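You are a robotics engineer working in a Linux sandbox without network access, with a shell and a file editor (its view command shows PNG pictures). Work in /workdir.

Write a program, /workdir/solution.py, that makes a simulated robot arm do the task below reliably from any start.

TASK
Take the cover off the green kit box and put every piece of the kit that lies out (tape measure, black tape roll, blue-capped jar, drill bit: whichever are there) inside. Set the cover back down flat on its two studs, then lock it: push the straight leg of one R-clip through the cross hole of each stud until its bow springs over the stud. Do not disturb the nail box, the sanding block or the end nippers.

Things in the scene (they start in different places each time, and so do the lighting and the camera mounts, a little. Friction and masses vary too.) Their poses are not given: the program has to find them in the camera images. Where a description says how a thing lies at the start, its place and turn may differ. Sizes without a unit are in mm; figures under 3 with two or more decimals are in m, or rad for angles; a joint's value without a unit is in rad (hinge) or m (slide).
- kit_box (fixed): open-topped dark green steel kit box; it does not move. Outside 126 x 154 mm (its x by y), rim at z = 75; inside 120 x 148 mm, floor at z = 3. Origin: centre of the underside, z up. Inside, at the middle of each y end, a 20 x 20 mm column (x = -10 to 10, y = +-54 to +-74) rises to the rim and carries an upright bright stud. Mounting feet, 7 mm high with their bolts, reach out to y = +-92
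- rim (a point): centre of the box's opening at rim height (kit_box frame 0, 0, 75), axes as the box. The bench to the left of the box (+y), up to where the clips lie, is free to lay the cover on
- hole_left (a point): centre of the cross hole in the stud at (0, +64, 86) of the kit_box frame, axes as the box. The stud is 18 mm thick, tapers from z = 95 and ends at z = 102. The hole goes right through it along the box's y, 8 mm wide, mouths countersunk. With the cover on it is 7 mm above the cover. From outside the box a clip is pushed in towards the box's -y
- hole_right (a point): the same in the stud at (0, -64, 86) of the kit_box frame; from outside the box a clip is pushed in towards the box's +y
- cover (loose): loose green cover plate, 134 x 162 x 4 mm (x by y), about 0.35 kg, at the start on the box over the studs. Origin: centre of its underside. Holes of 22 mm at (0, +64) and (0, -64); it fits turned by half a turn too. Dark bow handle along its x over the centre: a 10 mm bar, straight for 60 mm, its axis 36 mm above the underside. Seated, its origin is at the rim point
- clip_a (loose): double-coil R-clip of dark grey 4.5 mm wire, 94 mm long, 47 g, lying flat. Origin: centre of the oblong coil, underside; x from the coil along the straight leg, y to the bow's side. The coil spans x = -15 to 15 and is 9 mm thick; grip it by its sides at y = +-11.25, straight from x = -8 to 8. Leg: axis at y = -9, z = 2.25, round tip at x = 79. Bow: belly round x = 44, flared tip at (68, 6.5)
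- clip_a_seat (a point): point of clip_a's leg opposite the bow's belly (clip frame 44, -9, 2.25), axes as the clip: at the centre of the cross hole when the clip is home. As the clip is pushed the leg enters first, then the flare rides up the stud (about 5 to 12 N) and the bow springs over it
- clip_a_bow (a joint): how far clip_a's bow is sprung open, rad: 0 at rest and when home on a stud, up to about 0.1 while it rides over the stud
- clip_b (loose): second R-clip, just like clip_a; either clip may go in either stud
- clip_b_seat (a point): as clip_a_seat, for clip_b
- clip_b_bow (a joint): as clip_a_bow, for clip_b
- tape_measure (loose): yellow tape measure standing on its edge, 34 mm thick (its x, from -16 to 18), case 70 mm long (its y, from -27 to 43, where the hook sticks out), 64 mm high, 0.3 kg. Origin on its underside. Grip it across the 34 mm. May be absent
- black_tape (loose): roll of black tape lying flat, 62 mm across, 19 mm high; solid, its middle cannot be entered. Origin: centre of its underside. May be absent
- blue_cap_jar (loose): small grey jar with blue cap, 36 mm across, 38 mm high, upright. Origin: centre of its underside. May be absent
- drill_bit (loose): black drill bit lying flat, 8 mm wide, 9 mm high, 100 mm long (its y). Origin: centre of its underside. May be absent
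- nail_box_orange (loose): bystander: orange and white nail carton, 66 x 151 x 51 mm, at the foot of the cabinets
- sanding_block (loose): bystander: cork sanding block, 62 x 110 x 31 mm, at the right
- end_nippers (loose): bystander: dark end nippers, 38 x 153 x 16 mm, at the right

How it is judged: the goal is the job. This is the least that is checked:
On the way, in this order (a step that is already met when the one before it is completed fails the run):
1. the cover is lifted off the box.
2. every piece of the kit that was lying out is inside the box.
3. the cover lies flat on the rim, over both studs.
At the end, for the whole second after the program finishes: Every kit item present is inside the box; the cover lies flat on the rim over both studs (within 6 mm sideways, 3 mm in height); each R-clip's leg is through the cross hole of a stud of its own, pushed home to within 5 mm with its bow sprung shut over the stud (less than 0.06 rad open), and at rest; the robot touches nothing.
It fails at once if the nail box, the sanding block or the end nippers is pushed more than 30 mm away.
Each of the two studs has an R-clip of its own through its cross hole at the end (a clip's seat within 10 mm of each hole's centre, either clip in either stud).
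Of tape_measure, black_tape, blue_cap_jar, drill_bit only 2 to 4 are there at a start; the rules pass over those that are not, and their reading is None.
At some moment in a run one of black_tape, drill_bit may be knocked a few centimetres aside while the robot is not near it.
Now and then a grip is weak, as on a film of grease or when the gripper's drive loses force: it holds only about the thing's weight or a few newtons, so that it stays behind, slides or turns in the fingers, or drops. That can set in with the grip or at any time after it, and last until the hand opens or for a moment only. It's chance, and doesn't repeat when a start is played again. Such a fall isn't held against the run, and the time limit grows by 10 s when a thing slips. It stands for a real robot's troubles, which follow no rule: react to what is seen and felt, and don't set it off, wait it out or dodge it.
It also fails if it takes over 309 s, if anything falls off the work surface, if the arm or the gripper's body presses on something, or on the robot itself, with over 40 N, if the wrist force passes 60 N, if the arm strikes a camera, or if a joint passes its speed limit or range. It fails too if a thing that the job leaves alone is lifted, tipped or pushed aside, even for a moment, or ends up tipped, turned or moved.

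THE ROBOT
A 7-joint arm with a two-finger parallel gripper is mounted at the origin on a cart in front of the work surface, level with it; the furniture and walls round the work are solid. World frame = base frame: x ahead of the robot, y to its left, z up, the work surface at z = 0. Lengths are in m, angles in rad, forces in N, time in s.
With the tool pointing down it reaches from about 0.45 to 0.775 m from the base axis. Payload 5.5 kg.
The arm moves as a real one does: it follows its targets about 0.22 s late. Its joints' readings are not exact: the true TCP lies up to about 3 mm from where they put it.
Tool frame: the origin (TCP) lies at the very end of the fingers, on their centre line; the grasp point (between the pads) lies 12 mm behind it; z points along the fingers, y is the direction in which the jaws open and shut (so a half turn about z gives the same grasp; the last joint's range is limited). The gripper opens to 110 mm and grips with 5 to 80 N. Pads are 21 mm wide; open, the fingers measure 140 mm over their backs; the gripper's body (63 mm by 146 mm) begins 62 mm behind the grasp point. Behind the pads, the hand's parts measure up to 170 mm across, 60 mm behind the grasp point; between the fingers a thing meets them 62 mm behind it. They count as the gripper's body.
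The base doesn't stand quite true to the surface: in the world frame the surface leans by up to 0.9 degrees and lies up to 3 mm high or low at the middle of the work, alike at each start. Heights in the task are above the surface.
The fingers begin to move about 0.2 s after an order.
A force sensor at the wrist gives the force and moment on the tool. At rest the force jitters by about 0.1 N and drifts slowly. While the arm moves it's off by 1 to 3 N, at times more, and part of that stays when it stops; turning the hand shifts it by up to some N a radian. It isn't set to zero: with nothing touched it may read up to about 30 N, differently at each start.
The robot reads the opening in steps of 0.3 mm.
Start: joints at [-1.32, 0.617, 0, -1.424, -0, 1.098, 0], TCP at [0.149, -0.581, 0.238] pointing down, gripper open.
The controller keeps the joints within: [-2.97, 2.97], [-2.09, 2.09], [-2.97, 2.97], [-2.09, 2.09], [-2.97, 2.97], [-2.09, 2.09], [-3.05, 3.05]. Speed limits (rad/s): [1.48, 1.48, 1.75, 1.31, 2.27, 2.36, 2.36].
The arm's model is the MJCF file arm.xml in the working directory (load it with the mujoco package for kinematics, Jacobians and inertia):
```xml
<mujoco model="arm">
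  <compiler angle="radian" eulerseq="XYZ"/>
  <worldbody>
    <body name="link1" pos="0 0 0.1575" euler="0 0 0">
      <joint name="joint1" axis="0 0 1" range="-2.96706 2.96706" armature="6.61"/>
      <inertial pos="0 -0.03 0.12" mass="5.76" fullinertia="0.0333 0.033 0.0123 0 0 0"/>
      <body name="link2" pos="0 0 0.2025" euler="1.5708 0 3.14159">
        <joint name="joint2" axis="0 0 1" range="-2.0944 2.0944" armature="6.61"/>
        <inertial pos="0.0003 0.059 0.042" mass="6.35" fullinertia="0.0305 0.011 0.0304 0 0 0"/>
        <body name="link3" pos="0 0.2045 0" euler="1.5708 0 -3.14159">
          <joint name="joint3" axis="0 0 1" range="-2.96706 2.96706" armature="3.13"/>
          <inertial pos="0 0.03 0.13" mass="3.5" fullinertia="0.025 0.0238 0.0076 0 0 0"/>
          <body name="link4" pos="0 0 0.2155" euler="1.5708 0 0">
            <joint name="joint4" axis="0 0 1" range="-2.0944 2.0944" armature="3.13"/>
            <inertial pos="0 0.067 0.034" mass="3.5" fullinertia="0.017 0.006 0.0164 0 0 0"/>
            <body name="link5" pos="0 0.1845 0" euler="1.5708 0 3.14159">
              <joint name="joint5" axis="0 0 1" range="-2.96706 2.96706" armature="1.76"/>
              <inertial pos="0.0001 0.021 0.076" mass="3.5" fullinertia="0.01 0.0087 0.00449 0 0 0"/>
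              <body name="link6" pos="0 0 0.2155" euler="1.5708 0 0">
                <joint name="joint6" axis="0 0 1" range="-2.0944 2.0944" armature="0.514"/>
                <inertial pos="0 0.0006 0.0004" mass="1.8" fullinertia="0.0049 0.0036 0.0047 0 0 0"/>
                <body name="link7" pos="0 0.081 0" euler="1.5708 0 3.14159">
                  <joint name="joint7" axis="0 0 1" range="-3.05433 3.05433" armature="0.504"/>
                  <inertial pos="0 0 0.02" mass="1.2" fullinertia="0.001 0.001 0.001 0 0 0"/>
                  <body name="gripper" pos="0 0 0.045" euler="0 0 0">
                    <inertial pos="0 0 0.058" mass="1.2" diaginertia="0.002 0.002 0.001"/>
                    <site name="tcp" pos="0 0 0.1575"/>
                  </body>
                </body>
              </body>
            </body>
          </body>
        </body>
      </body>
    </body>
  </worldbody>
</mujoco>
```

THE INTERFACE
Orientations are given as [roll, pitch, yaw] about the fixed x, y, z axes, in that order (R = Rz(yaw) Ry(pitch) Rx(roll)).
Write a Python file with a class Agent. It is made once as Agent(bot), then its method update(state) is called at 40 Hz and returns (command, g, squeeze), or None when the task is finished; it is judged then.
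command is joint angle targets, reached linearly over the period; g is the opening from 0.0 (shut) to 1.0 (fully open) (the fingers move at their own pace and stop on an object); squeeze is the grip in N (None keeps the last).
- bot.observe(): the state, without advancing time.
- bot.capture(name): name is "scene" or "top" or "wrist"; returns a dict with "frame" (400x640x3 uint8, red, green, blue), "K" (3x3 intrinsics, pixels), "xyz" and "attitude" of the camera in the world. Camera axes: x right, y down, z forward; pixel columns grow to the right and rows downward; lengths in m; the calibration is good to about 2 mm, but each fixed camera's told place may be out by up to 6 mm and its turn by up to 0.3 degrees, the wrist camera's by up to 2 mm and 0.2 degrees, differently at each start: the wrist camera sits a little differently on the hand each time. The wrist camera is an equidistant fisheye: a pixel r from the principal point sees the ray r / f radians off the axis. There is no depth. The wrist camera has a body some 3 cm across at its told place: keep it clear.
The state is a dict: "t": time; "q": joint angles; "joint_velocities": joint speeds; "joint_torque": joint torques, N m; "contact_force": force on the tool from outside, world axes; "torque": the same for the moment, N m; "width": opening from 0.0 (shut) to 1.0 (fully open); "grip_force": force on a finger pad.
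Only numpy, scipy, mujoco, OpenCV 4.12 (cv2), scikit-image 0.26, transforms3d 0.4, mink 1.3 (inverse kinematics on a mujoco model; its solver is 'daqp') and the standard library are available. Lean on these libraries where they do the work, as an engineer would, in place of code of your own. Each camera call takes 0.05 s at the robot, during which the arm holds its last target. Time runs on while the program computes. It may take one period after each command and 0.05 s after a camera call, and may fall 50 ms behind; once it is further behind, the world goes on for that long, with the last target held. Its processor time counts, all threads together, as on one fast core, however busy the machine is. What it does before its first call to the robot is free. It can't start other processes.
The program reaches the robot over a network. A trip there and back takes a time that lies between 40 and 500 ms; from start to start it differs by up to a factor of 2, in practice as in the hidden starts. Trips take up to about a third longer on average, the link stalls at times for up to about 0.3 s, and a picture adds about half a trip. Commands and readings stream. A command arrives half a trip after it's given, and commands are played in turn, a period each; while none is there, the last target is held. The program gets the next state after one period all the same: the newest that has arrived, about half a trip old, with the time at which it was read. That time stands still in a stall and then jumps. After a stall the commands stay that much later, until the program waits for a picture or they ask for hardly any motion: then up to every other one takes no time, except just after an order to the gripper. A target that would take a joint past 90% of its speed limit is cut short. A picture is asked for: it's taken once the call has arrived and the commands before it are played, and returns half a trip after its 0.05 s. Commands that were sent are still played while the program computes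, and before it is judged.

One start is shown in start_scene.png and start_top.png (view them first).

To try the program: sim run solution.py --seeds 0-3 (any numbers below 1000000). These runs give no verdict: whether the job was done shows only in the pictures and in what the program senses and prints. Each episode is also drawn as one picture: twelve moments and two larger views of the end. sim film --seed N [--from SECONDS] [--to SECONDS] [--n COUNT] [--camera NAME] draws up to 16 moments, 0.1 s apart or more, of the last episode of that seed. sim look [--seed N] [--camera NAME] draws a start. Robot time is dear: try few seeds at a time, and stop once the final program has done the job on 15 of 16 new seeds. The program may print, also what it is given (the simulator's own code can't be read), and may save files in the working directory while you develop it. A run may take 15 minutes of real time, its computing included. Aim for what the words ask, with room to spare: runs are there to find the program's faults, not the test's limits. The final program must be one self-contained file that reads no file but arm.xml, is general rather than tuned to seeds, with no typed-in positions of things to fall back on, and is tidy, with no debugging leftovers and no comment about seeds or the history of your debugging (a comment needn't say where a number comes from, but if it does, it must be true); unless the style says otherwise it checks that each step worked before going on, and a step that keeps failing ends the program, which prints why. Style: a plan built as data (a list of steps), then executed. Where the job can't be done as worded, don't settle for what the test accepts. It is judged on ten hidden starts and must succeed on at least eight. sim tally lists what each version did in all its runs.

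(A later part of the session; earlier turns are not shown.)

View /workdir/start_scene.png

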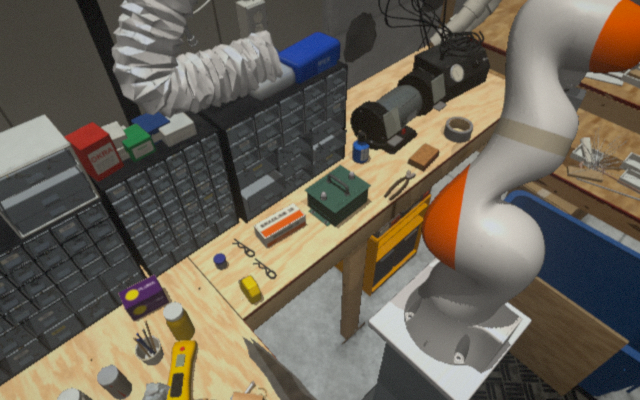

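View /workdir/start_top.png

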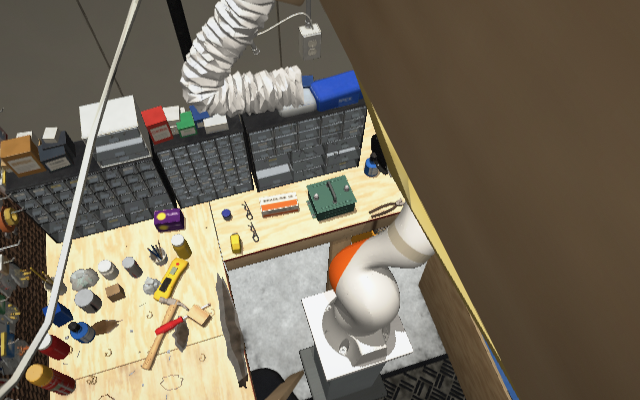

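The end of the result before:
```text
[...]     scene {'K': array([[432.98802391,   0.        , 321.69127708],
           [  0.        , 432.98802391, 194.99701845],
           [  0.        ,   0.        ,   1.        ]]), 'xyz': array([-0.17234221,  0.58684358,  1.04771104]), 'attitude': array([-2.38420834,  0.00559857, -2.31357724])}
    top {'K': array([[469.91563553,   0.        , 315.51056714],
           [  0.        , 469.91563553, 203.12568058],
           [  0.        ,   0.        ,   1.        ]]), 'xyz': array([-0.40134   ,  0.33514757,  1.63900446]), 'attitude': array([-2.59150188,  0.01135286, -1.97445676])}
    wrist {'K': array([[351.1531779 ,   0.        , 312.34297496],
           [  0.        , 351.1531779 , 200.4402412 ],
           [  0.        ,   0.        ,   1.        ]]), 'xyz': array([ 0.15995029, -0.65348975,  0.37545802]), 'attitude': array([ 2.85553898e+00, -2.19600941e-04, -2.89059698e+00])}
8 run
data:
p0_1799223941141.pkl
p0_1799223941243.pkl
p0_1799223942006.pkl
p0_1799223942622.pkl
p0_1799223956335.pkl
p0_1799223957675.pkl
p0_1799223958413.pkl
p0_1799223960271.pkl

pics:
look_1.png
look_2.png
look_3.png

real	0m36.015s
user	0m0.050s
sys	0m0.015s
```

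```bash
cd /workdir; cat > dev/rect.py <<'E'
import numpy as np, pickle, glob, cv2, mujoco
from scipy.spatial.transform import Rotation as Rot
def proj(c,P,fish=False):
    R=Rot.from_euler('xyz',c['attitude']).as_matrix(); p=(P-c['xyz'])@R; K=c['K']
    if fish:
        r=np.hypot(p[...,0],p[...,1]); s=np.arctan2(r,p[...,2])/np.maximum(r,1e-9)
    else: s=1/p[...,2]
    return np.stack([K[0,2]+K[0,0]*p[...,0]*s,K[1,2]+K[1,1]*p[...,1]*s],-1)
def rect(c,x0,x1,y0,y1,res,z=0,fish=False,grid=True):
    xs=np.arange(x1,x0,-res); ys=np.arange(y1,y0,-res)
    X,Y=np.meshgrid(xs,ys,indexing='ij'); uv=proj(c,np.stack([X,Y,0*X+z],-1),fish).astype('f4')
    im=cv2.remap(c['frame'],uv[...,0],uv[...,1],cv2.INTER_CUBIC)[...,::-1].copy()
    if grid:
      for x in np.arange(np.ceil(x0*10)/10,x1,.1):
        r=int((x1-x)/res); cv2.line(im,(0,r),(im.shape[1],r),(255,255,0),1); cv2.putText(im,'%.1f'%x,(0,r),0,.4,(0,0,255))
      for y in np.arange(np.ceil(y0*10)/10,y1,.1):
        r=int((y1-y)/res); cv2.line(im,(r,0),(r,im.shape[0]),(255,255,0),1); cv2.putText(im,'%.1f'%y,(r,12),0,.4,(0,0,255))
    return im
if __name__=='__main__':
    ims=[]
    for f in sorted(glob.glob('data/p0_*')):
        d=pickle.load(open(f,'rb'))
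        ims.append(rect(d['scene'],.35,.85,-.5,.8,.0015))
    cv2.imwrite('pics/r.png',np.vstack([np.hstack(ims[i:i+2]) for i in range(0,8,2)]))
    m=mujoco.MjModel.from_xml_path('arm.xml'); D=mujoco.MjData(m); D.qpos[:]=d['state']['q']; mujoco.mj_forward(m,D)
    R=D.site_xmat[0].reshape(3,3); p=D.site_xpos[0]; c=d['wrist']
    print(p,R); print((c['xyz']-p)@R, R.T@Rot.from_euler('xyz',c['attitude']).as_matrix())
E
python dev/rect.py
```

View /workdir/pics/r.png

```text
[ 0.14891049 -0.58125282  0.23750708] [[-2.48173850e-01  9.68715429e-01  3.97096336e-04]
 [ 9.68714206e-01  2.48174168e-01 -1.53921818e-03]
 [-1.58961345e-03  2.67915935e-06 -9.99998737e-01]]
[-0.07293602 -0.00723254 -0.13783519] [[-2.01021370e-04  9.58915113e-01  2.83693084e-01]
 [-9.99999955e-01 -1.29793673e-04 -2.69869977e-04]
 [-2.21960832e-04 -2.83693125e-01  9.58915096e-01]]
```

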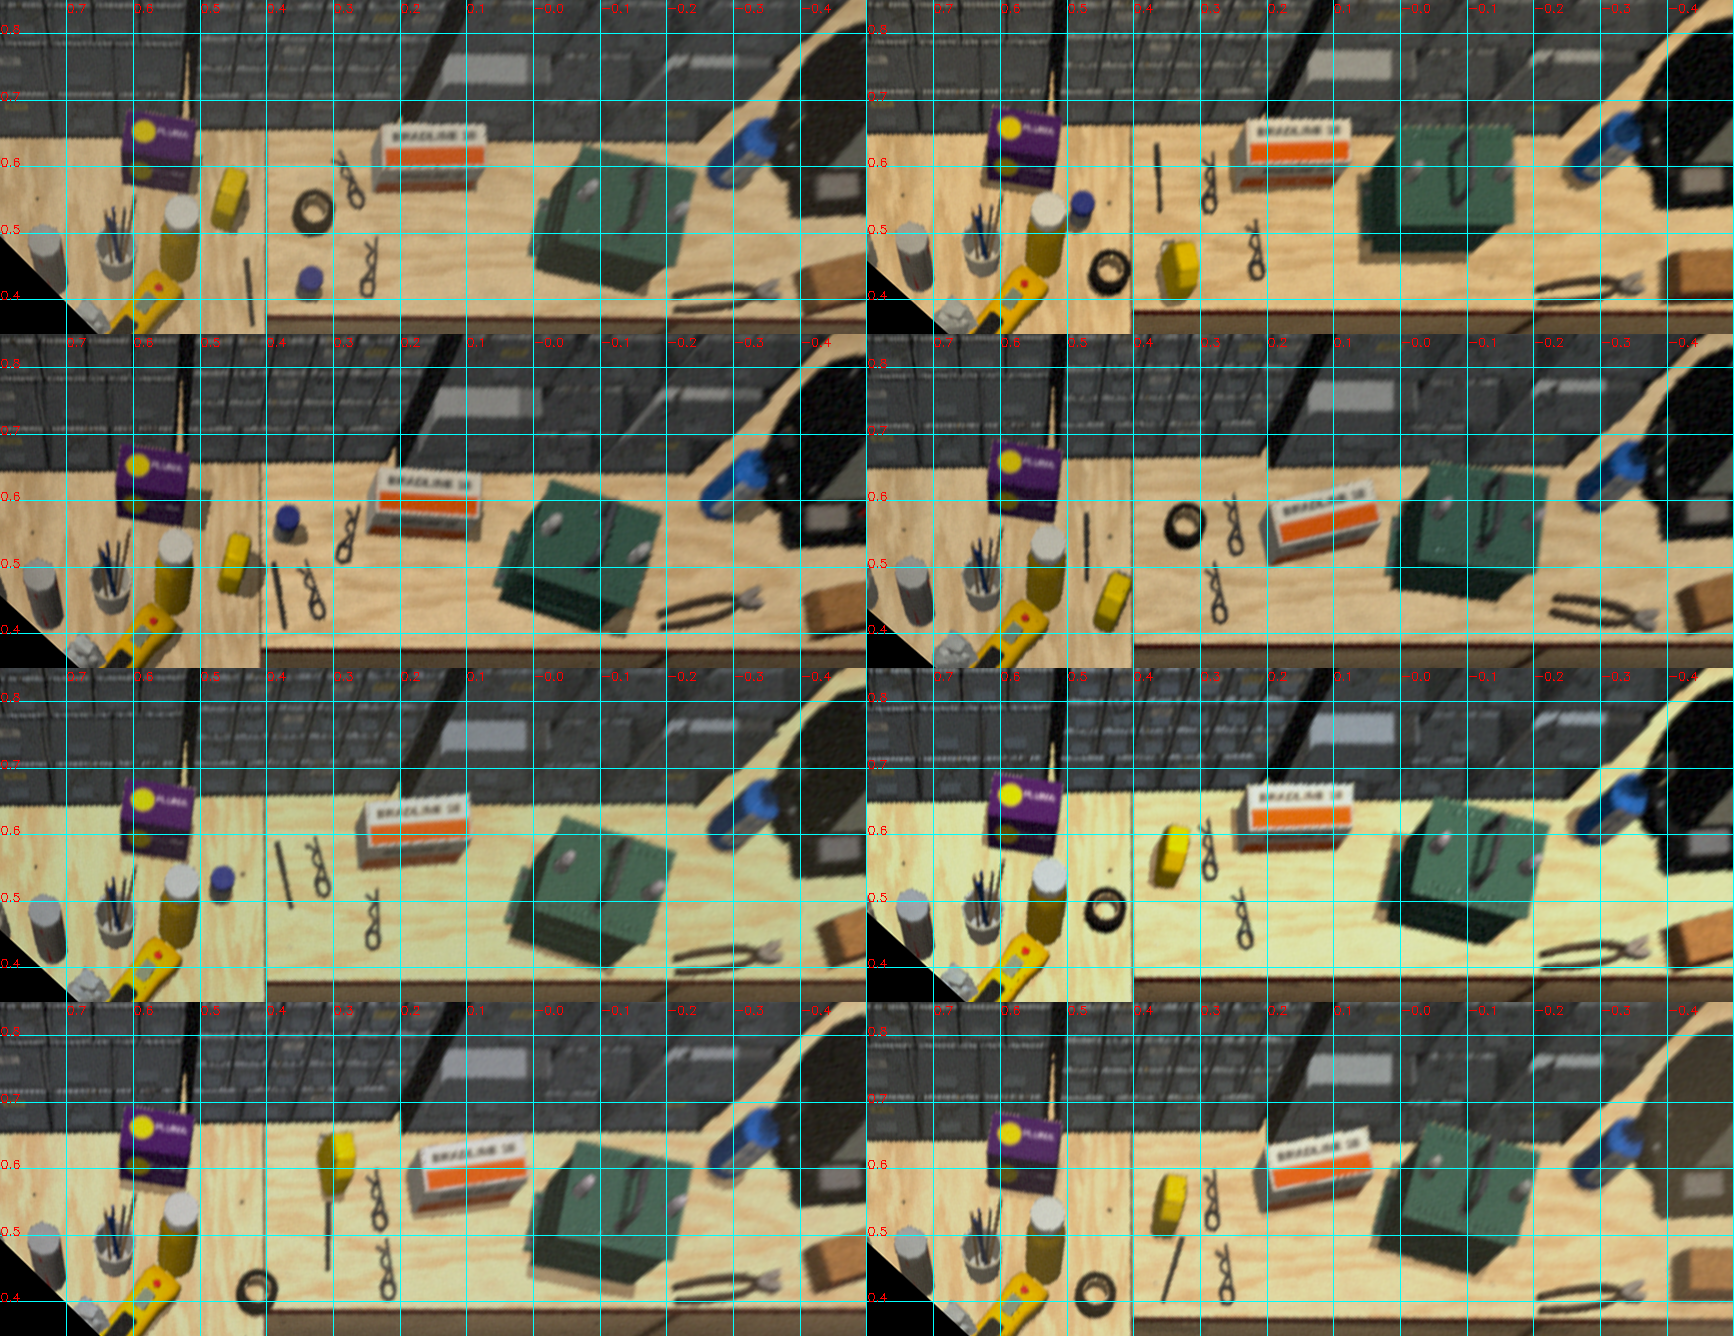

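```bash
cd /workdir; cat > dev/t.py <<'E'
import sys; sys.path.insert(0,'dev')
from rect import *
fs=sorted(glob.glob('data/p0_*')); d=pickle.load(open(fs[1],'rb'))
# project on the plane x=0.655 (cabinet fronts)
out=[]
for n in('scene','top'):
    c=d[n]; res=.0015
    zs=np.arange(.8,-.05,-res); ys=np.arange(.9,-.6,-res); Z,Y=np.meshgrid(zs,ys,indexing='ij')
    uv=proj(c,np.stack([0*Z+.65,Y,Z],-1)).astype('f4'); im=cv2.remap(c['frame'],uv[...,0],uv[...,1],cv2.INTER_CUBIC)[...,::-1].copy()
    for z in np.arange(0,.8,.1):
        r=int((.8-z)/res); cv2.line(im,(0,r),(2000,r),(255,255,0)); cv2.putText(im,'%.1f'%z,(0,r),0,.4,(0,0,255))
    for y in np.arange(-.5,.9,.1):
        r=int((.9-y)/res); cv2.line(im,(r,0),(r,2000),(255,255,0)); cv2.putText(im,'%.1f'%y,(r,12),0,.4,(0,0,255))
    out.append(im)
cv2.imwrite('pics/r.png',np.vstack(out))
E
python dev/t.py
```

View /workdir/pics/r.png

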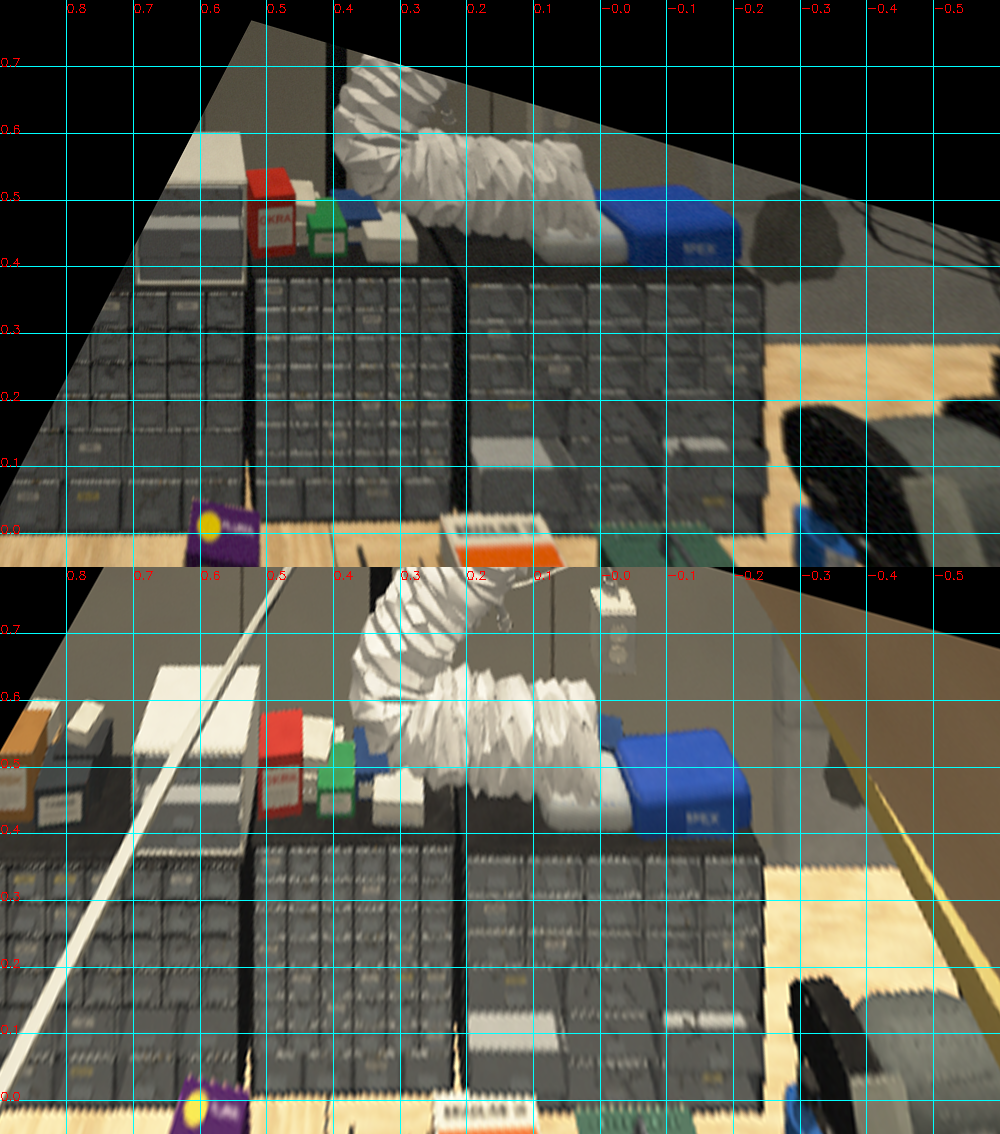

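```bash
cd /workdir; cat > dev/probe1.py <<'E'
import numpy as np, pickle, time, mujoco, mink
from scipy.spatial.transform import Rotation as Rot, Slerp
DT=.025
def tool(yaw,lean=0):
    # yaw: direction of the camera side
    return Rot.from_euler('z',yaw).as_matrix()@Rot.from_euler('y',-lean).as_matrix()@np.diag([-1.,1,-1])
class Agent:
    def __init__(s,bot):
        s.bot=bot; s.m=mujoco.MjModel.from_xml_path('arm.xml'); s.c=mink.Configuration(s.m)
        s.task=mink.FrameTask('tcp','site',1.,.3); s.post=mink.PostureTask(s.m,np.array([0,0,.02,0,0,0,0])); s.post.set_target(np.zeros(7))
        s.lim=[mink.ConfigurationLimit(s.m,min_distance_from_limits=.02)]
        s.gen=None; s.g=1.; s.shots=[]; s.log=[]
    def fk(s,q):
        s.c.update(q); T=s.c.get_transform_frame_to_world('tcp','site').as_matrix(); return T[:3,3],T[:3,:3]
    def ik(s,p,R,q):
        s.c.update(q); s.task.set_target(mink.SE3.from_rotation_and_translation(mink.SO3.from_matrix(R),p))
        for i in range(3):
            s.c.integrate_inplace(mink.solve_ik(s.c,[s.task,s.post],1.,'daqp',damping=1e-6,limits=s.lim),1.)
        return s.c.q.copy()
    def move(s,p,R,v=.2):
        p0,R0=s.fk(s.q); p=np.array(p); sl=Slerp([0,1],Rot.from_matrix([R0,R]))
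        T=max(1.5*np.linalg.norm(p-p0)/v,1.5*Rot.from_matrix(R0.T@R).magnitude()/1.2,.5); n=int(T/DT)
        for i in range(1,n+1):
            u=i/n; u=u*u*(3-2*u); s.q=s.ik(p0+u*(p-p0),sl(u).as_matrix(),s.q); yield
    def wait(s,t):
        for i in range(int(t/DT)): yield
    def shot(s,name):
        yield from s.wait(.6)
        c=s.bot.capture('wrist'); c['name']=name; c['st']=s.bot.observe(); c['q']=s.q.copy(); s.shots.append(c)
        print(name,round(c['st']['t'],2),(s.fk(c['st']['q'])[0]-s.fk(s.q)[0]).round(5),s.q.round(2),c['st']['contact_force'].round(1))
    def run(s):
        yield from s.move([.3,-.38,.27],tool(-.8),.3)
        yield from s.move([.48,-.07,.22],tool(0),.3); yield from s.shot('box')
        yield from s.move([.48,-.07,.15],tool(0)); yield from s.shot('boxlow')
        yield from s.move([.50,-.17,.15],tool(1.4)); yield from s.shot('boxR')
        yield from s.move([.48,-.07,.17],tool(0))
        yield from s.move([.52,.05,.14],tool(-1.6)); yield from s.shot('boxL')
        yield from s.move([.48,.15,.2],tool(0)); yield from s.shot('mid')
        yield from s.move([.48,.36,.2],tool(0)); yield from s.shot('items')
        yield from s.move([.46,.28,.1],tool(0)); s.g=.4; yield from s.wait(.5); yield from s.shot('clips')
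        s.g=0; yield from s.move([.46,.40,.12],tool(0)); yield from s.wait(.3); yield from s.shot('low')
        pickle.dump((s.shots,s.log),open('data/p1_%d.pkl'%(time.time()*1000),'wb'))
    def update(s,st):
        s.st=st
        if s.gen is None: s.q=st['q'].copy(); s.gen=s.run()
        try: next(s.gen)
        except StopIteration: return None
        s.log.append((s.q.copy(),s.g,st))
        return s.q,s.g,20
E
time sim run dev/probe1.py --seeds 0-1
cat > dev/t.py <<'E'
import pickle,glob,cv2,numpy as np
for k,f in enumerate(sorted(glob.glob('data/p1_*'))):
    S,L=pickle.load(open(f,'rb')); ims=[c['frame'][...,::-1] for c in S]
    cv2.imwrite('pics/p1_%d.png'%k,np.vstack([np.hstack(ims[i:i+2]) for i in range(0,8,2)]))
E
python dev/t.py
```

```text
seed 0: ran (23.07 s)
  peaks (forces smoothed over 0.04 s; joint_speed as a share of its limit): {'wrist_N': 1.68, 'joint_speed': 0.58}
  printed:
    box 3.8 [-2.e-05 -4.e-05  1.e-05] [-0.14  0.41  0.   -1.81 -0.    0.92 -0.14] [ 1.5  4.4 -7.9]
    boxlow 5.12 [-0.e+00  0.e+00  5.e-05] [-0.14  0.52 -0.   -1.86 -0.    0.76 -0.14] [ 1.5  4.3 -7.9]
    boxR 7.68 [-0.e+00  1.e-05 -0.e+00] [-0.33  0.6   0.   -1.73 -0.    0.82 -1.73] [ 2.3  3.6 -7.8]
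    boxL 12.22 [-0.e+00 -1.e-05  0.e+00] [ 0.1   0.6  -0.   -1.75 -0.    0.79  1.7 ] [ 2.7  4.7 -7.9]
    mid 15.04 [ 0.e+00 -1.e-05 -0.e+00] [ 0.3   0.47  0.   -1.78 -0.    0.89  0.3 ] [ 1.8  4.3 -7.9]
    items 17.42 [ 0.e+00 -3.e-05 -0.e+00] [ 0.64  0.66  0.   -1.45 -0.    1.02  0.64] [ 1.7  4.1 -7.7]
    clips 19.72 [0. 0. 0.] [ 0.55  0.7   0.   -1.71 -0.    0.73  0.55] [ 2.1  4.2 -7.5]
    low 21.72 [ 0. -0.  0.] [ 0.72  0.79  0.   -1.46 -0.    0.89  0.72] [ 1.8  4.6 -7.4]
seed 1: ran (23.55 s)
  peaks (forces smoothed over 0.04 s; joint_speed as a share of its limit): {'wrist_N': 1.68, 'joint_speed': 0.58}
  printed:
    box 3.86 [-1.e-05 -2.e-05  0.e+00] [-0.14  0.41  0.   -1.81 -0.    0.92 -0.14] [ 1.1 -3.4 -2.4]
    boxlow 5.22 [-0.e+00 -0.e+00  5.e-05] [-0.14  0.52 -0.   -1.86 -0.    0.76 -0.14] [ 0.9 -3.9 -1.6]
    boxR 7.83 [-0.e+00  1.e-05 -0.e+00] [-0.33  0.6   0.   -1.73 -0.    0.82 -1.73] [ 0.3 -3.6 -1.9]
    boxL 12.39 [-1.e-05 -1.e-05  0.e+00] [ 0.1   0.6  -0.   -1.75 -0.    0.79  1.7 ] [ 0.7 -4.7 -1.8]
    mid 15.3 [ 0. -0. -0.] [ 0.3   0.47  0.   -1.78 -0.    0.89  0.3 ] [ 0.6 -4.  -2. ]
    items 17.77 [-0.e+00 -2.e-05 -0.e+00] [ 0.64  0.66  0.   -1.45 -0.    1.02  0.64] [ 0.9 -3.8 -2.1]
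    clips 20.07 [ 0.  0. -0.] [ 0.55  0.7   0.   -1.71 -0.    0.73  0.55] [ 1.  -4.1 -2. ]
    low 22.13 [ 0. -0. -0.] [ 0.72  0.79  0.   -1.46 -0.    0.89  0.72] [ 1.  -3.8 -1.8]
seed 0 drawn, picture: /workdir/pics/film_10_0.png
seed 1 drawn, picture: /workdir/pics/film_10_1.png
2 run

real	1m15.977s
user	0m0.026s
sys	0m0.013s
```

View /workdir/pics/p1_0.png

View /workdir/pics/p1_1.png

View /workdir/pics/film_10_0.png

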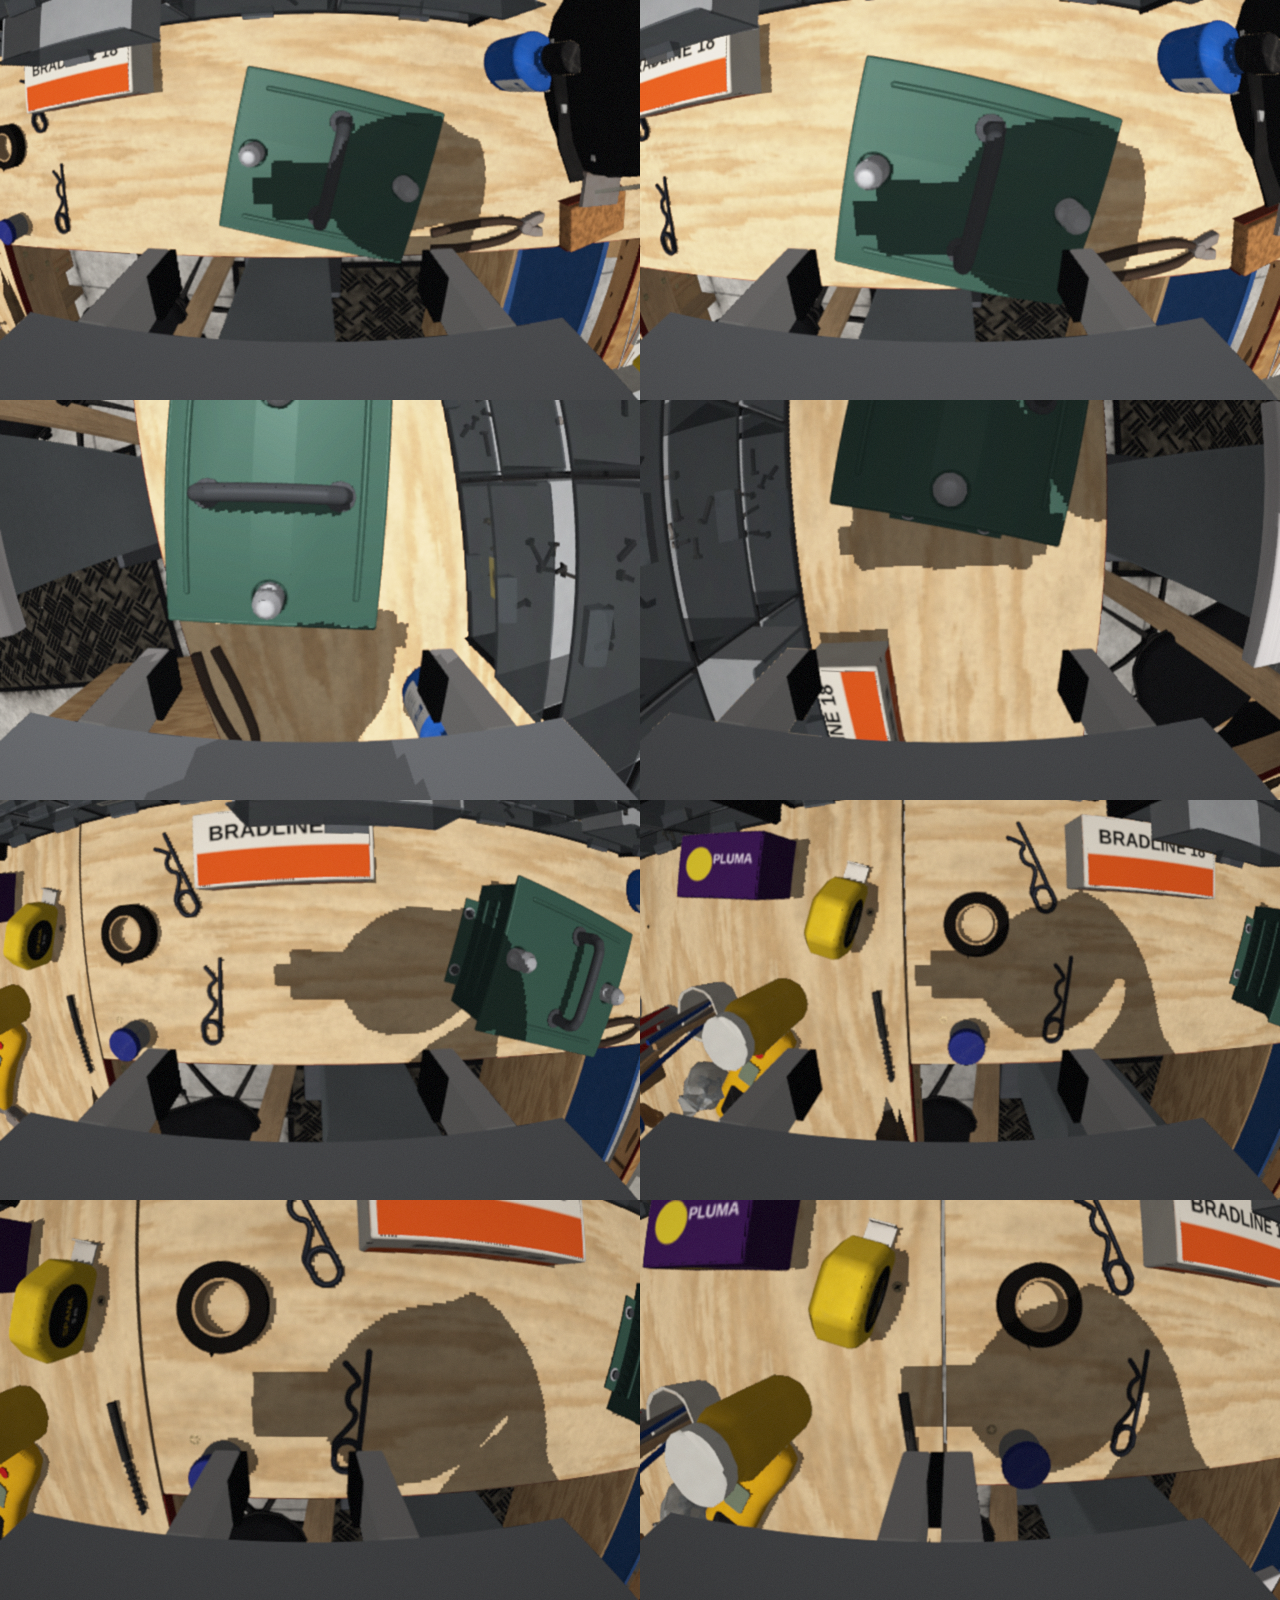

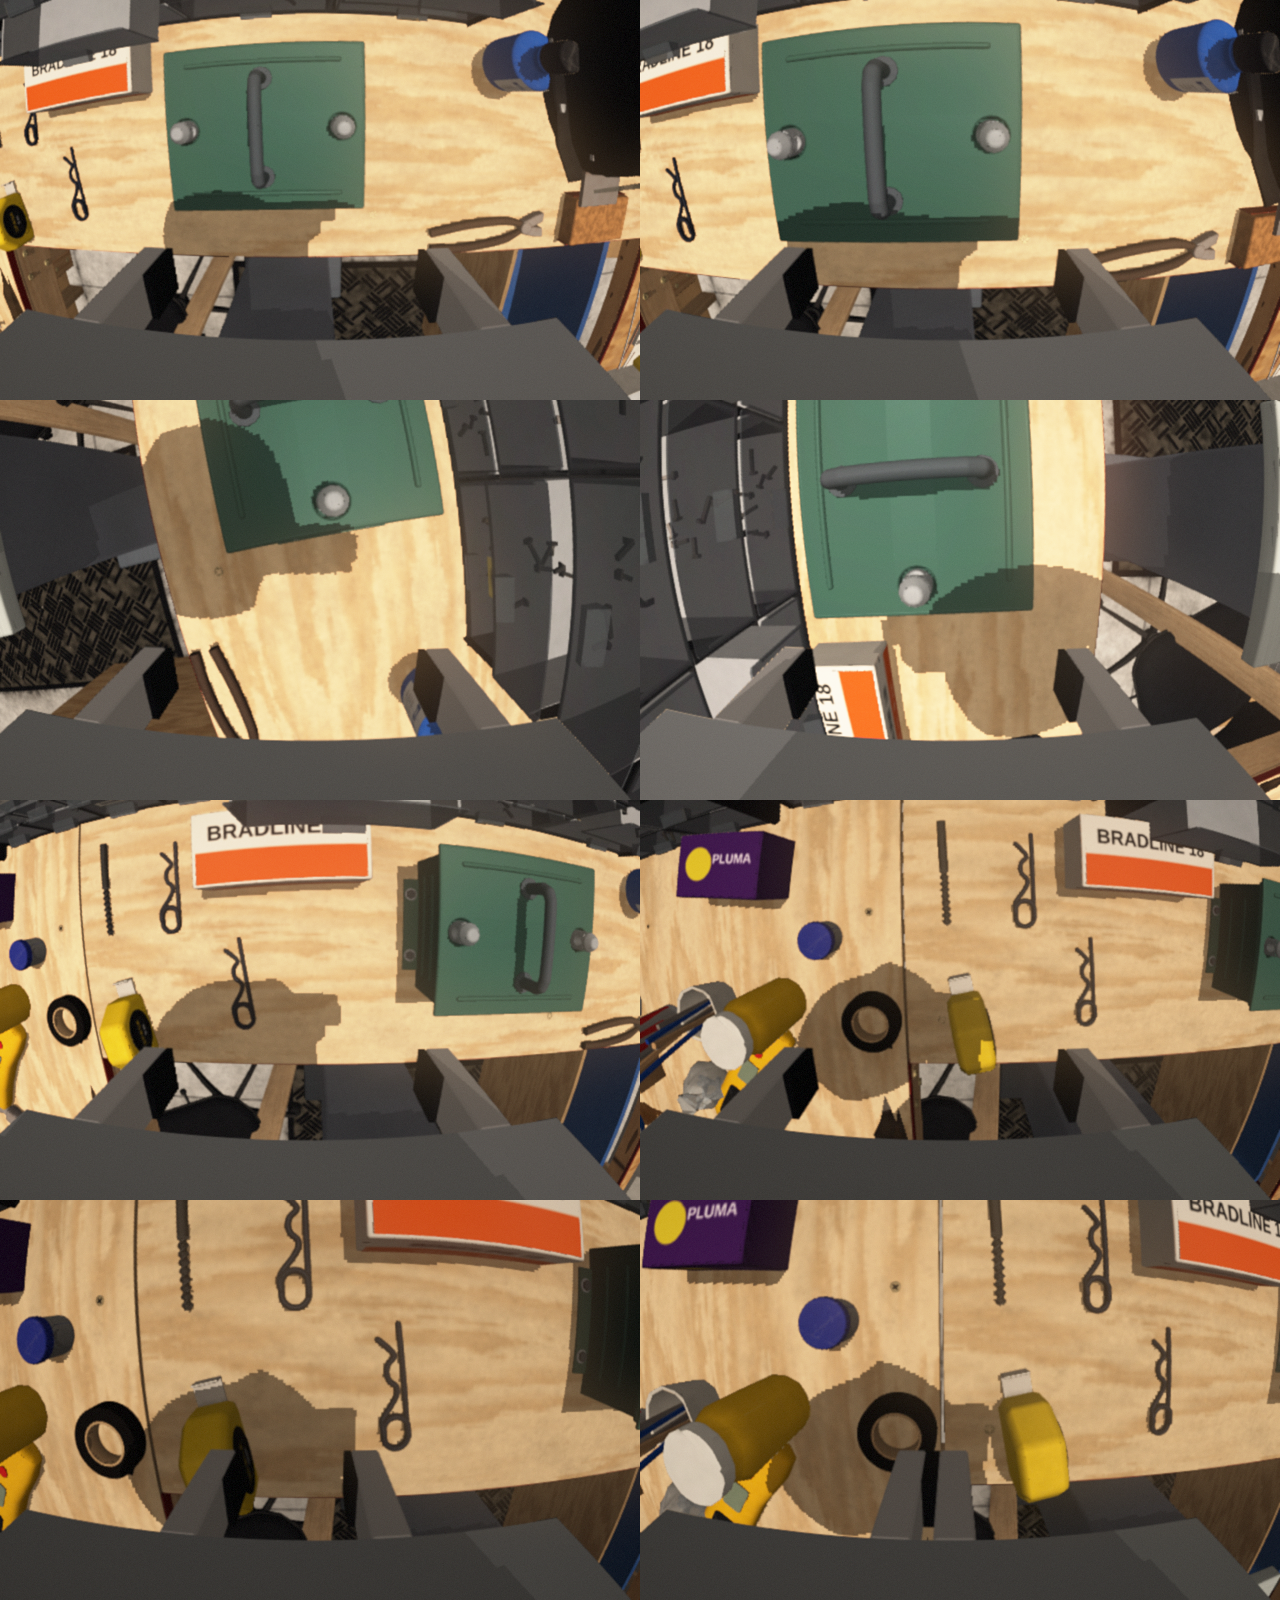

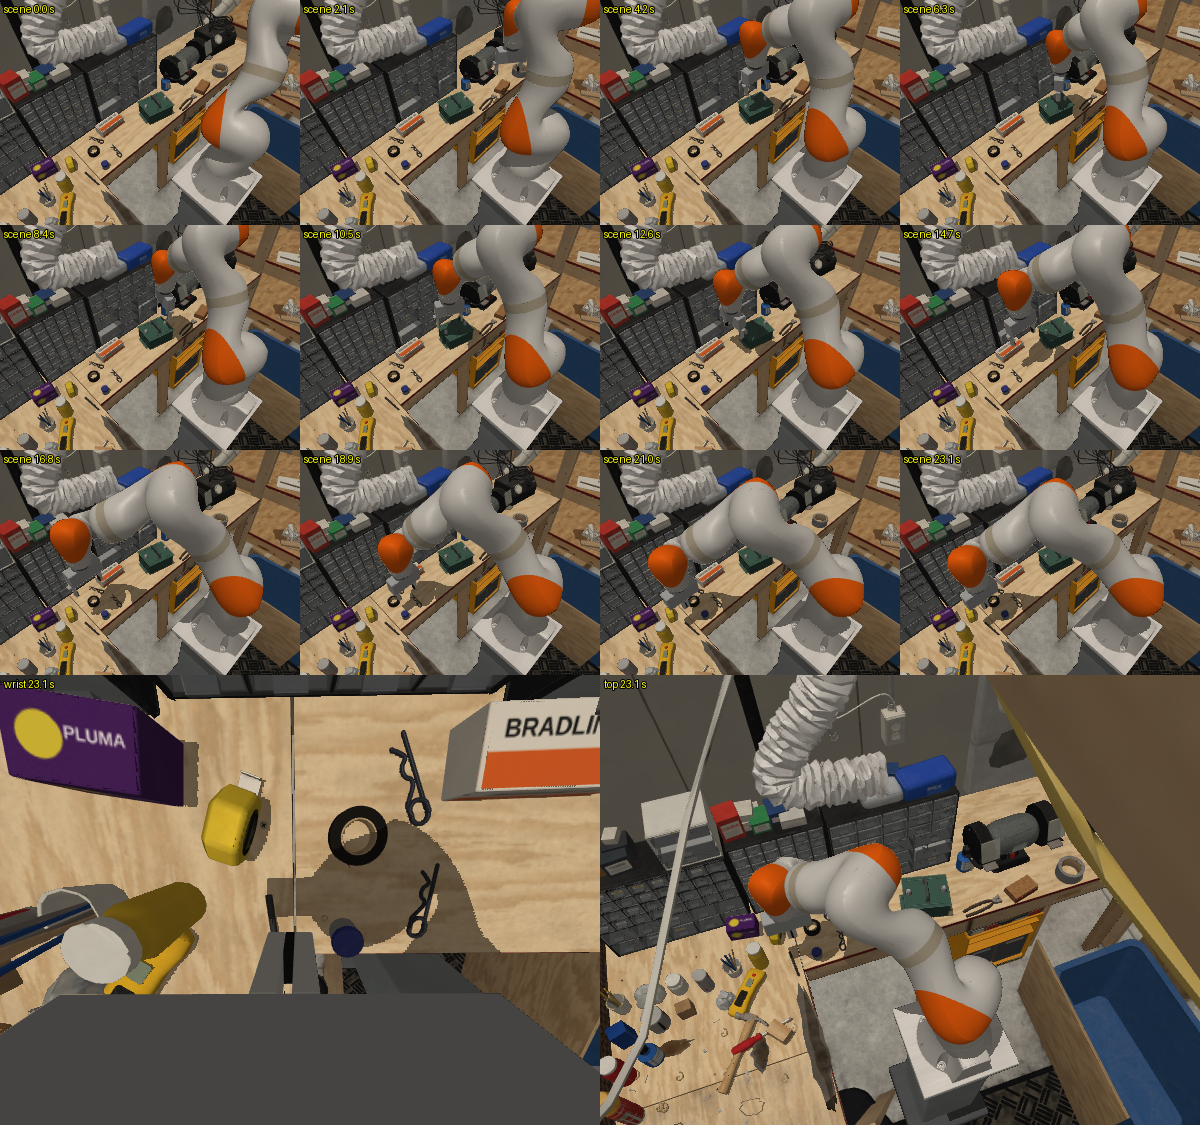

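```bash
cd /workdir; cat > dev/t.py <<'E'
import sys; sys.path.insert(0,'dev')
from rect import *
fs=sorted(glob.glob('data/p1_*')); S={c['name']:c for c in pickle.load(open(fs[1],'rb'))[0]}; S0={c['name']:c for c in pickle.load(open(fs[0],'rb'))[0]}
def ray(c,u,v):
    K=c['K']; x=(u-K[0,2])/K[0,0]; y=(v-K[1,2])/K[1,1]; r=np.hypot(x,y)
    return Rot.from_euler('xyz',c['attitude']).as_matrix()@np.array([x*np.sin(r)/r,y*np.sin(r)/r,np.cos(r)])
def tri(*obs):
    A=0;b=0
    for n,u,v in obs:
        d=ray(S[n],u,v); M=np.eye(3)-np.outer(d,d); A=A+M; b=b+M@S[n]['xyz']
    return np.linalg.solve(A,b).round(4)
print('can top',tri(('items',87,240),('low',55,270)))
print('purple near right top',tri(('items',117,99),('low',97,70)))
print('drawer right front',tri(('box',159,34),('mid',369,25)))
print('drawer left front',tri(('items',519,33),('mid',245,23)))
print('bottle top',tri(('box',567,56),('boxlow',622,52)))
print('nail',tri(('mid',196,87),('items',441,80)),tri(('mid',370,77),('items',573,96)))
print('screw',tri(('items',229,112),('low',255,86),('clips',100,100)))
def z(c,x0,y0,w,h,s): return cv2.resize(c['frame'][y0:y0+h,x0:x0+w,::-1],None,fx=s,fy=s,interpolation=cv2.INTER_CUBIC)
a=np.hstack([z(S['clips'],340,110,110,150,5),z(S['mid'],400,70,110,150,5),z(S['boxL'],220,100,110,150,5)])
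b=np.hstack([z(S['low'],340,160,110,150,5),z(S0['low'],160,10,110,150,5),z(S0['clips'],0,20,110,150,5)])
cv2.imwrite('pics/r.png',np.vstack([a,b]))
cv2.imwrite('pics/r2.png',np.vstack([rect(S[n],.35,.7,-.35,.65,.0007,fish=True) for n in('box','items')]))
E
python dev/t.py
```

View /workdir/pics/r.png

View /workdir/pics/r2.png

```text
can top [0.466  0.511  0.1433]
purple near right top [0.5608 0.5219 0.0652]
drawer right front [ 0.6306  0.0879 -0.0048]
drawer left front [0.6131 0.1904 0.0882]
bottle top [ 0.609  -0.3037  0.095 ]
nail [0.5704 0.2421 0.0439] [0.5738 0.096  0.051 ]
screw [ 5.427e-01  4.341e-01 -4.000e-04]
```

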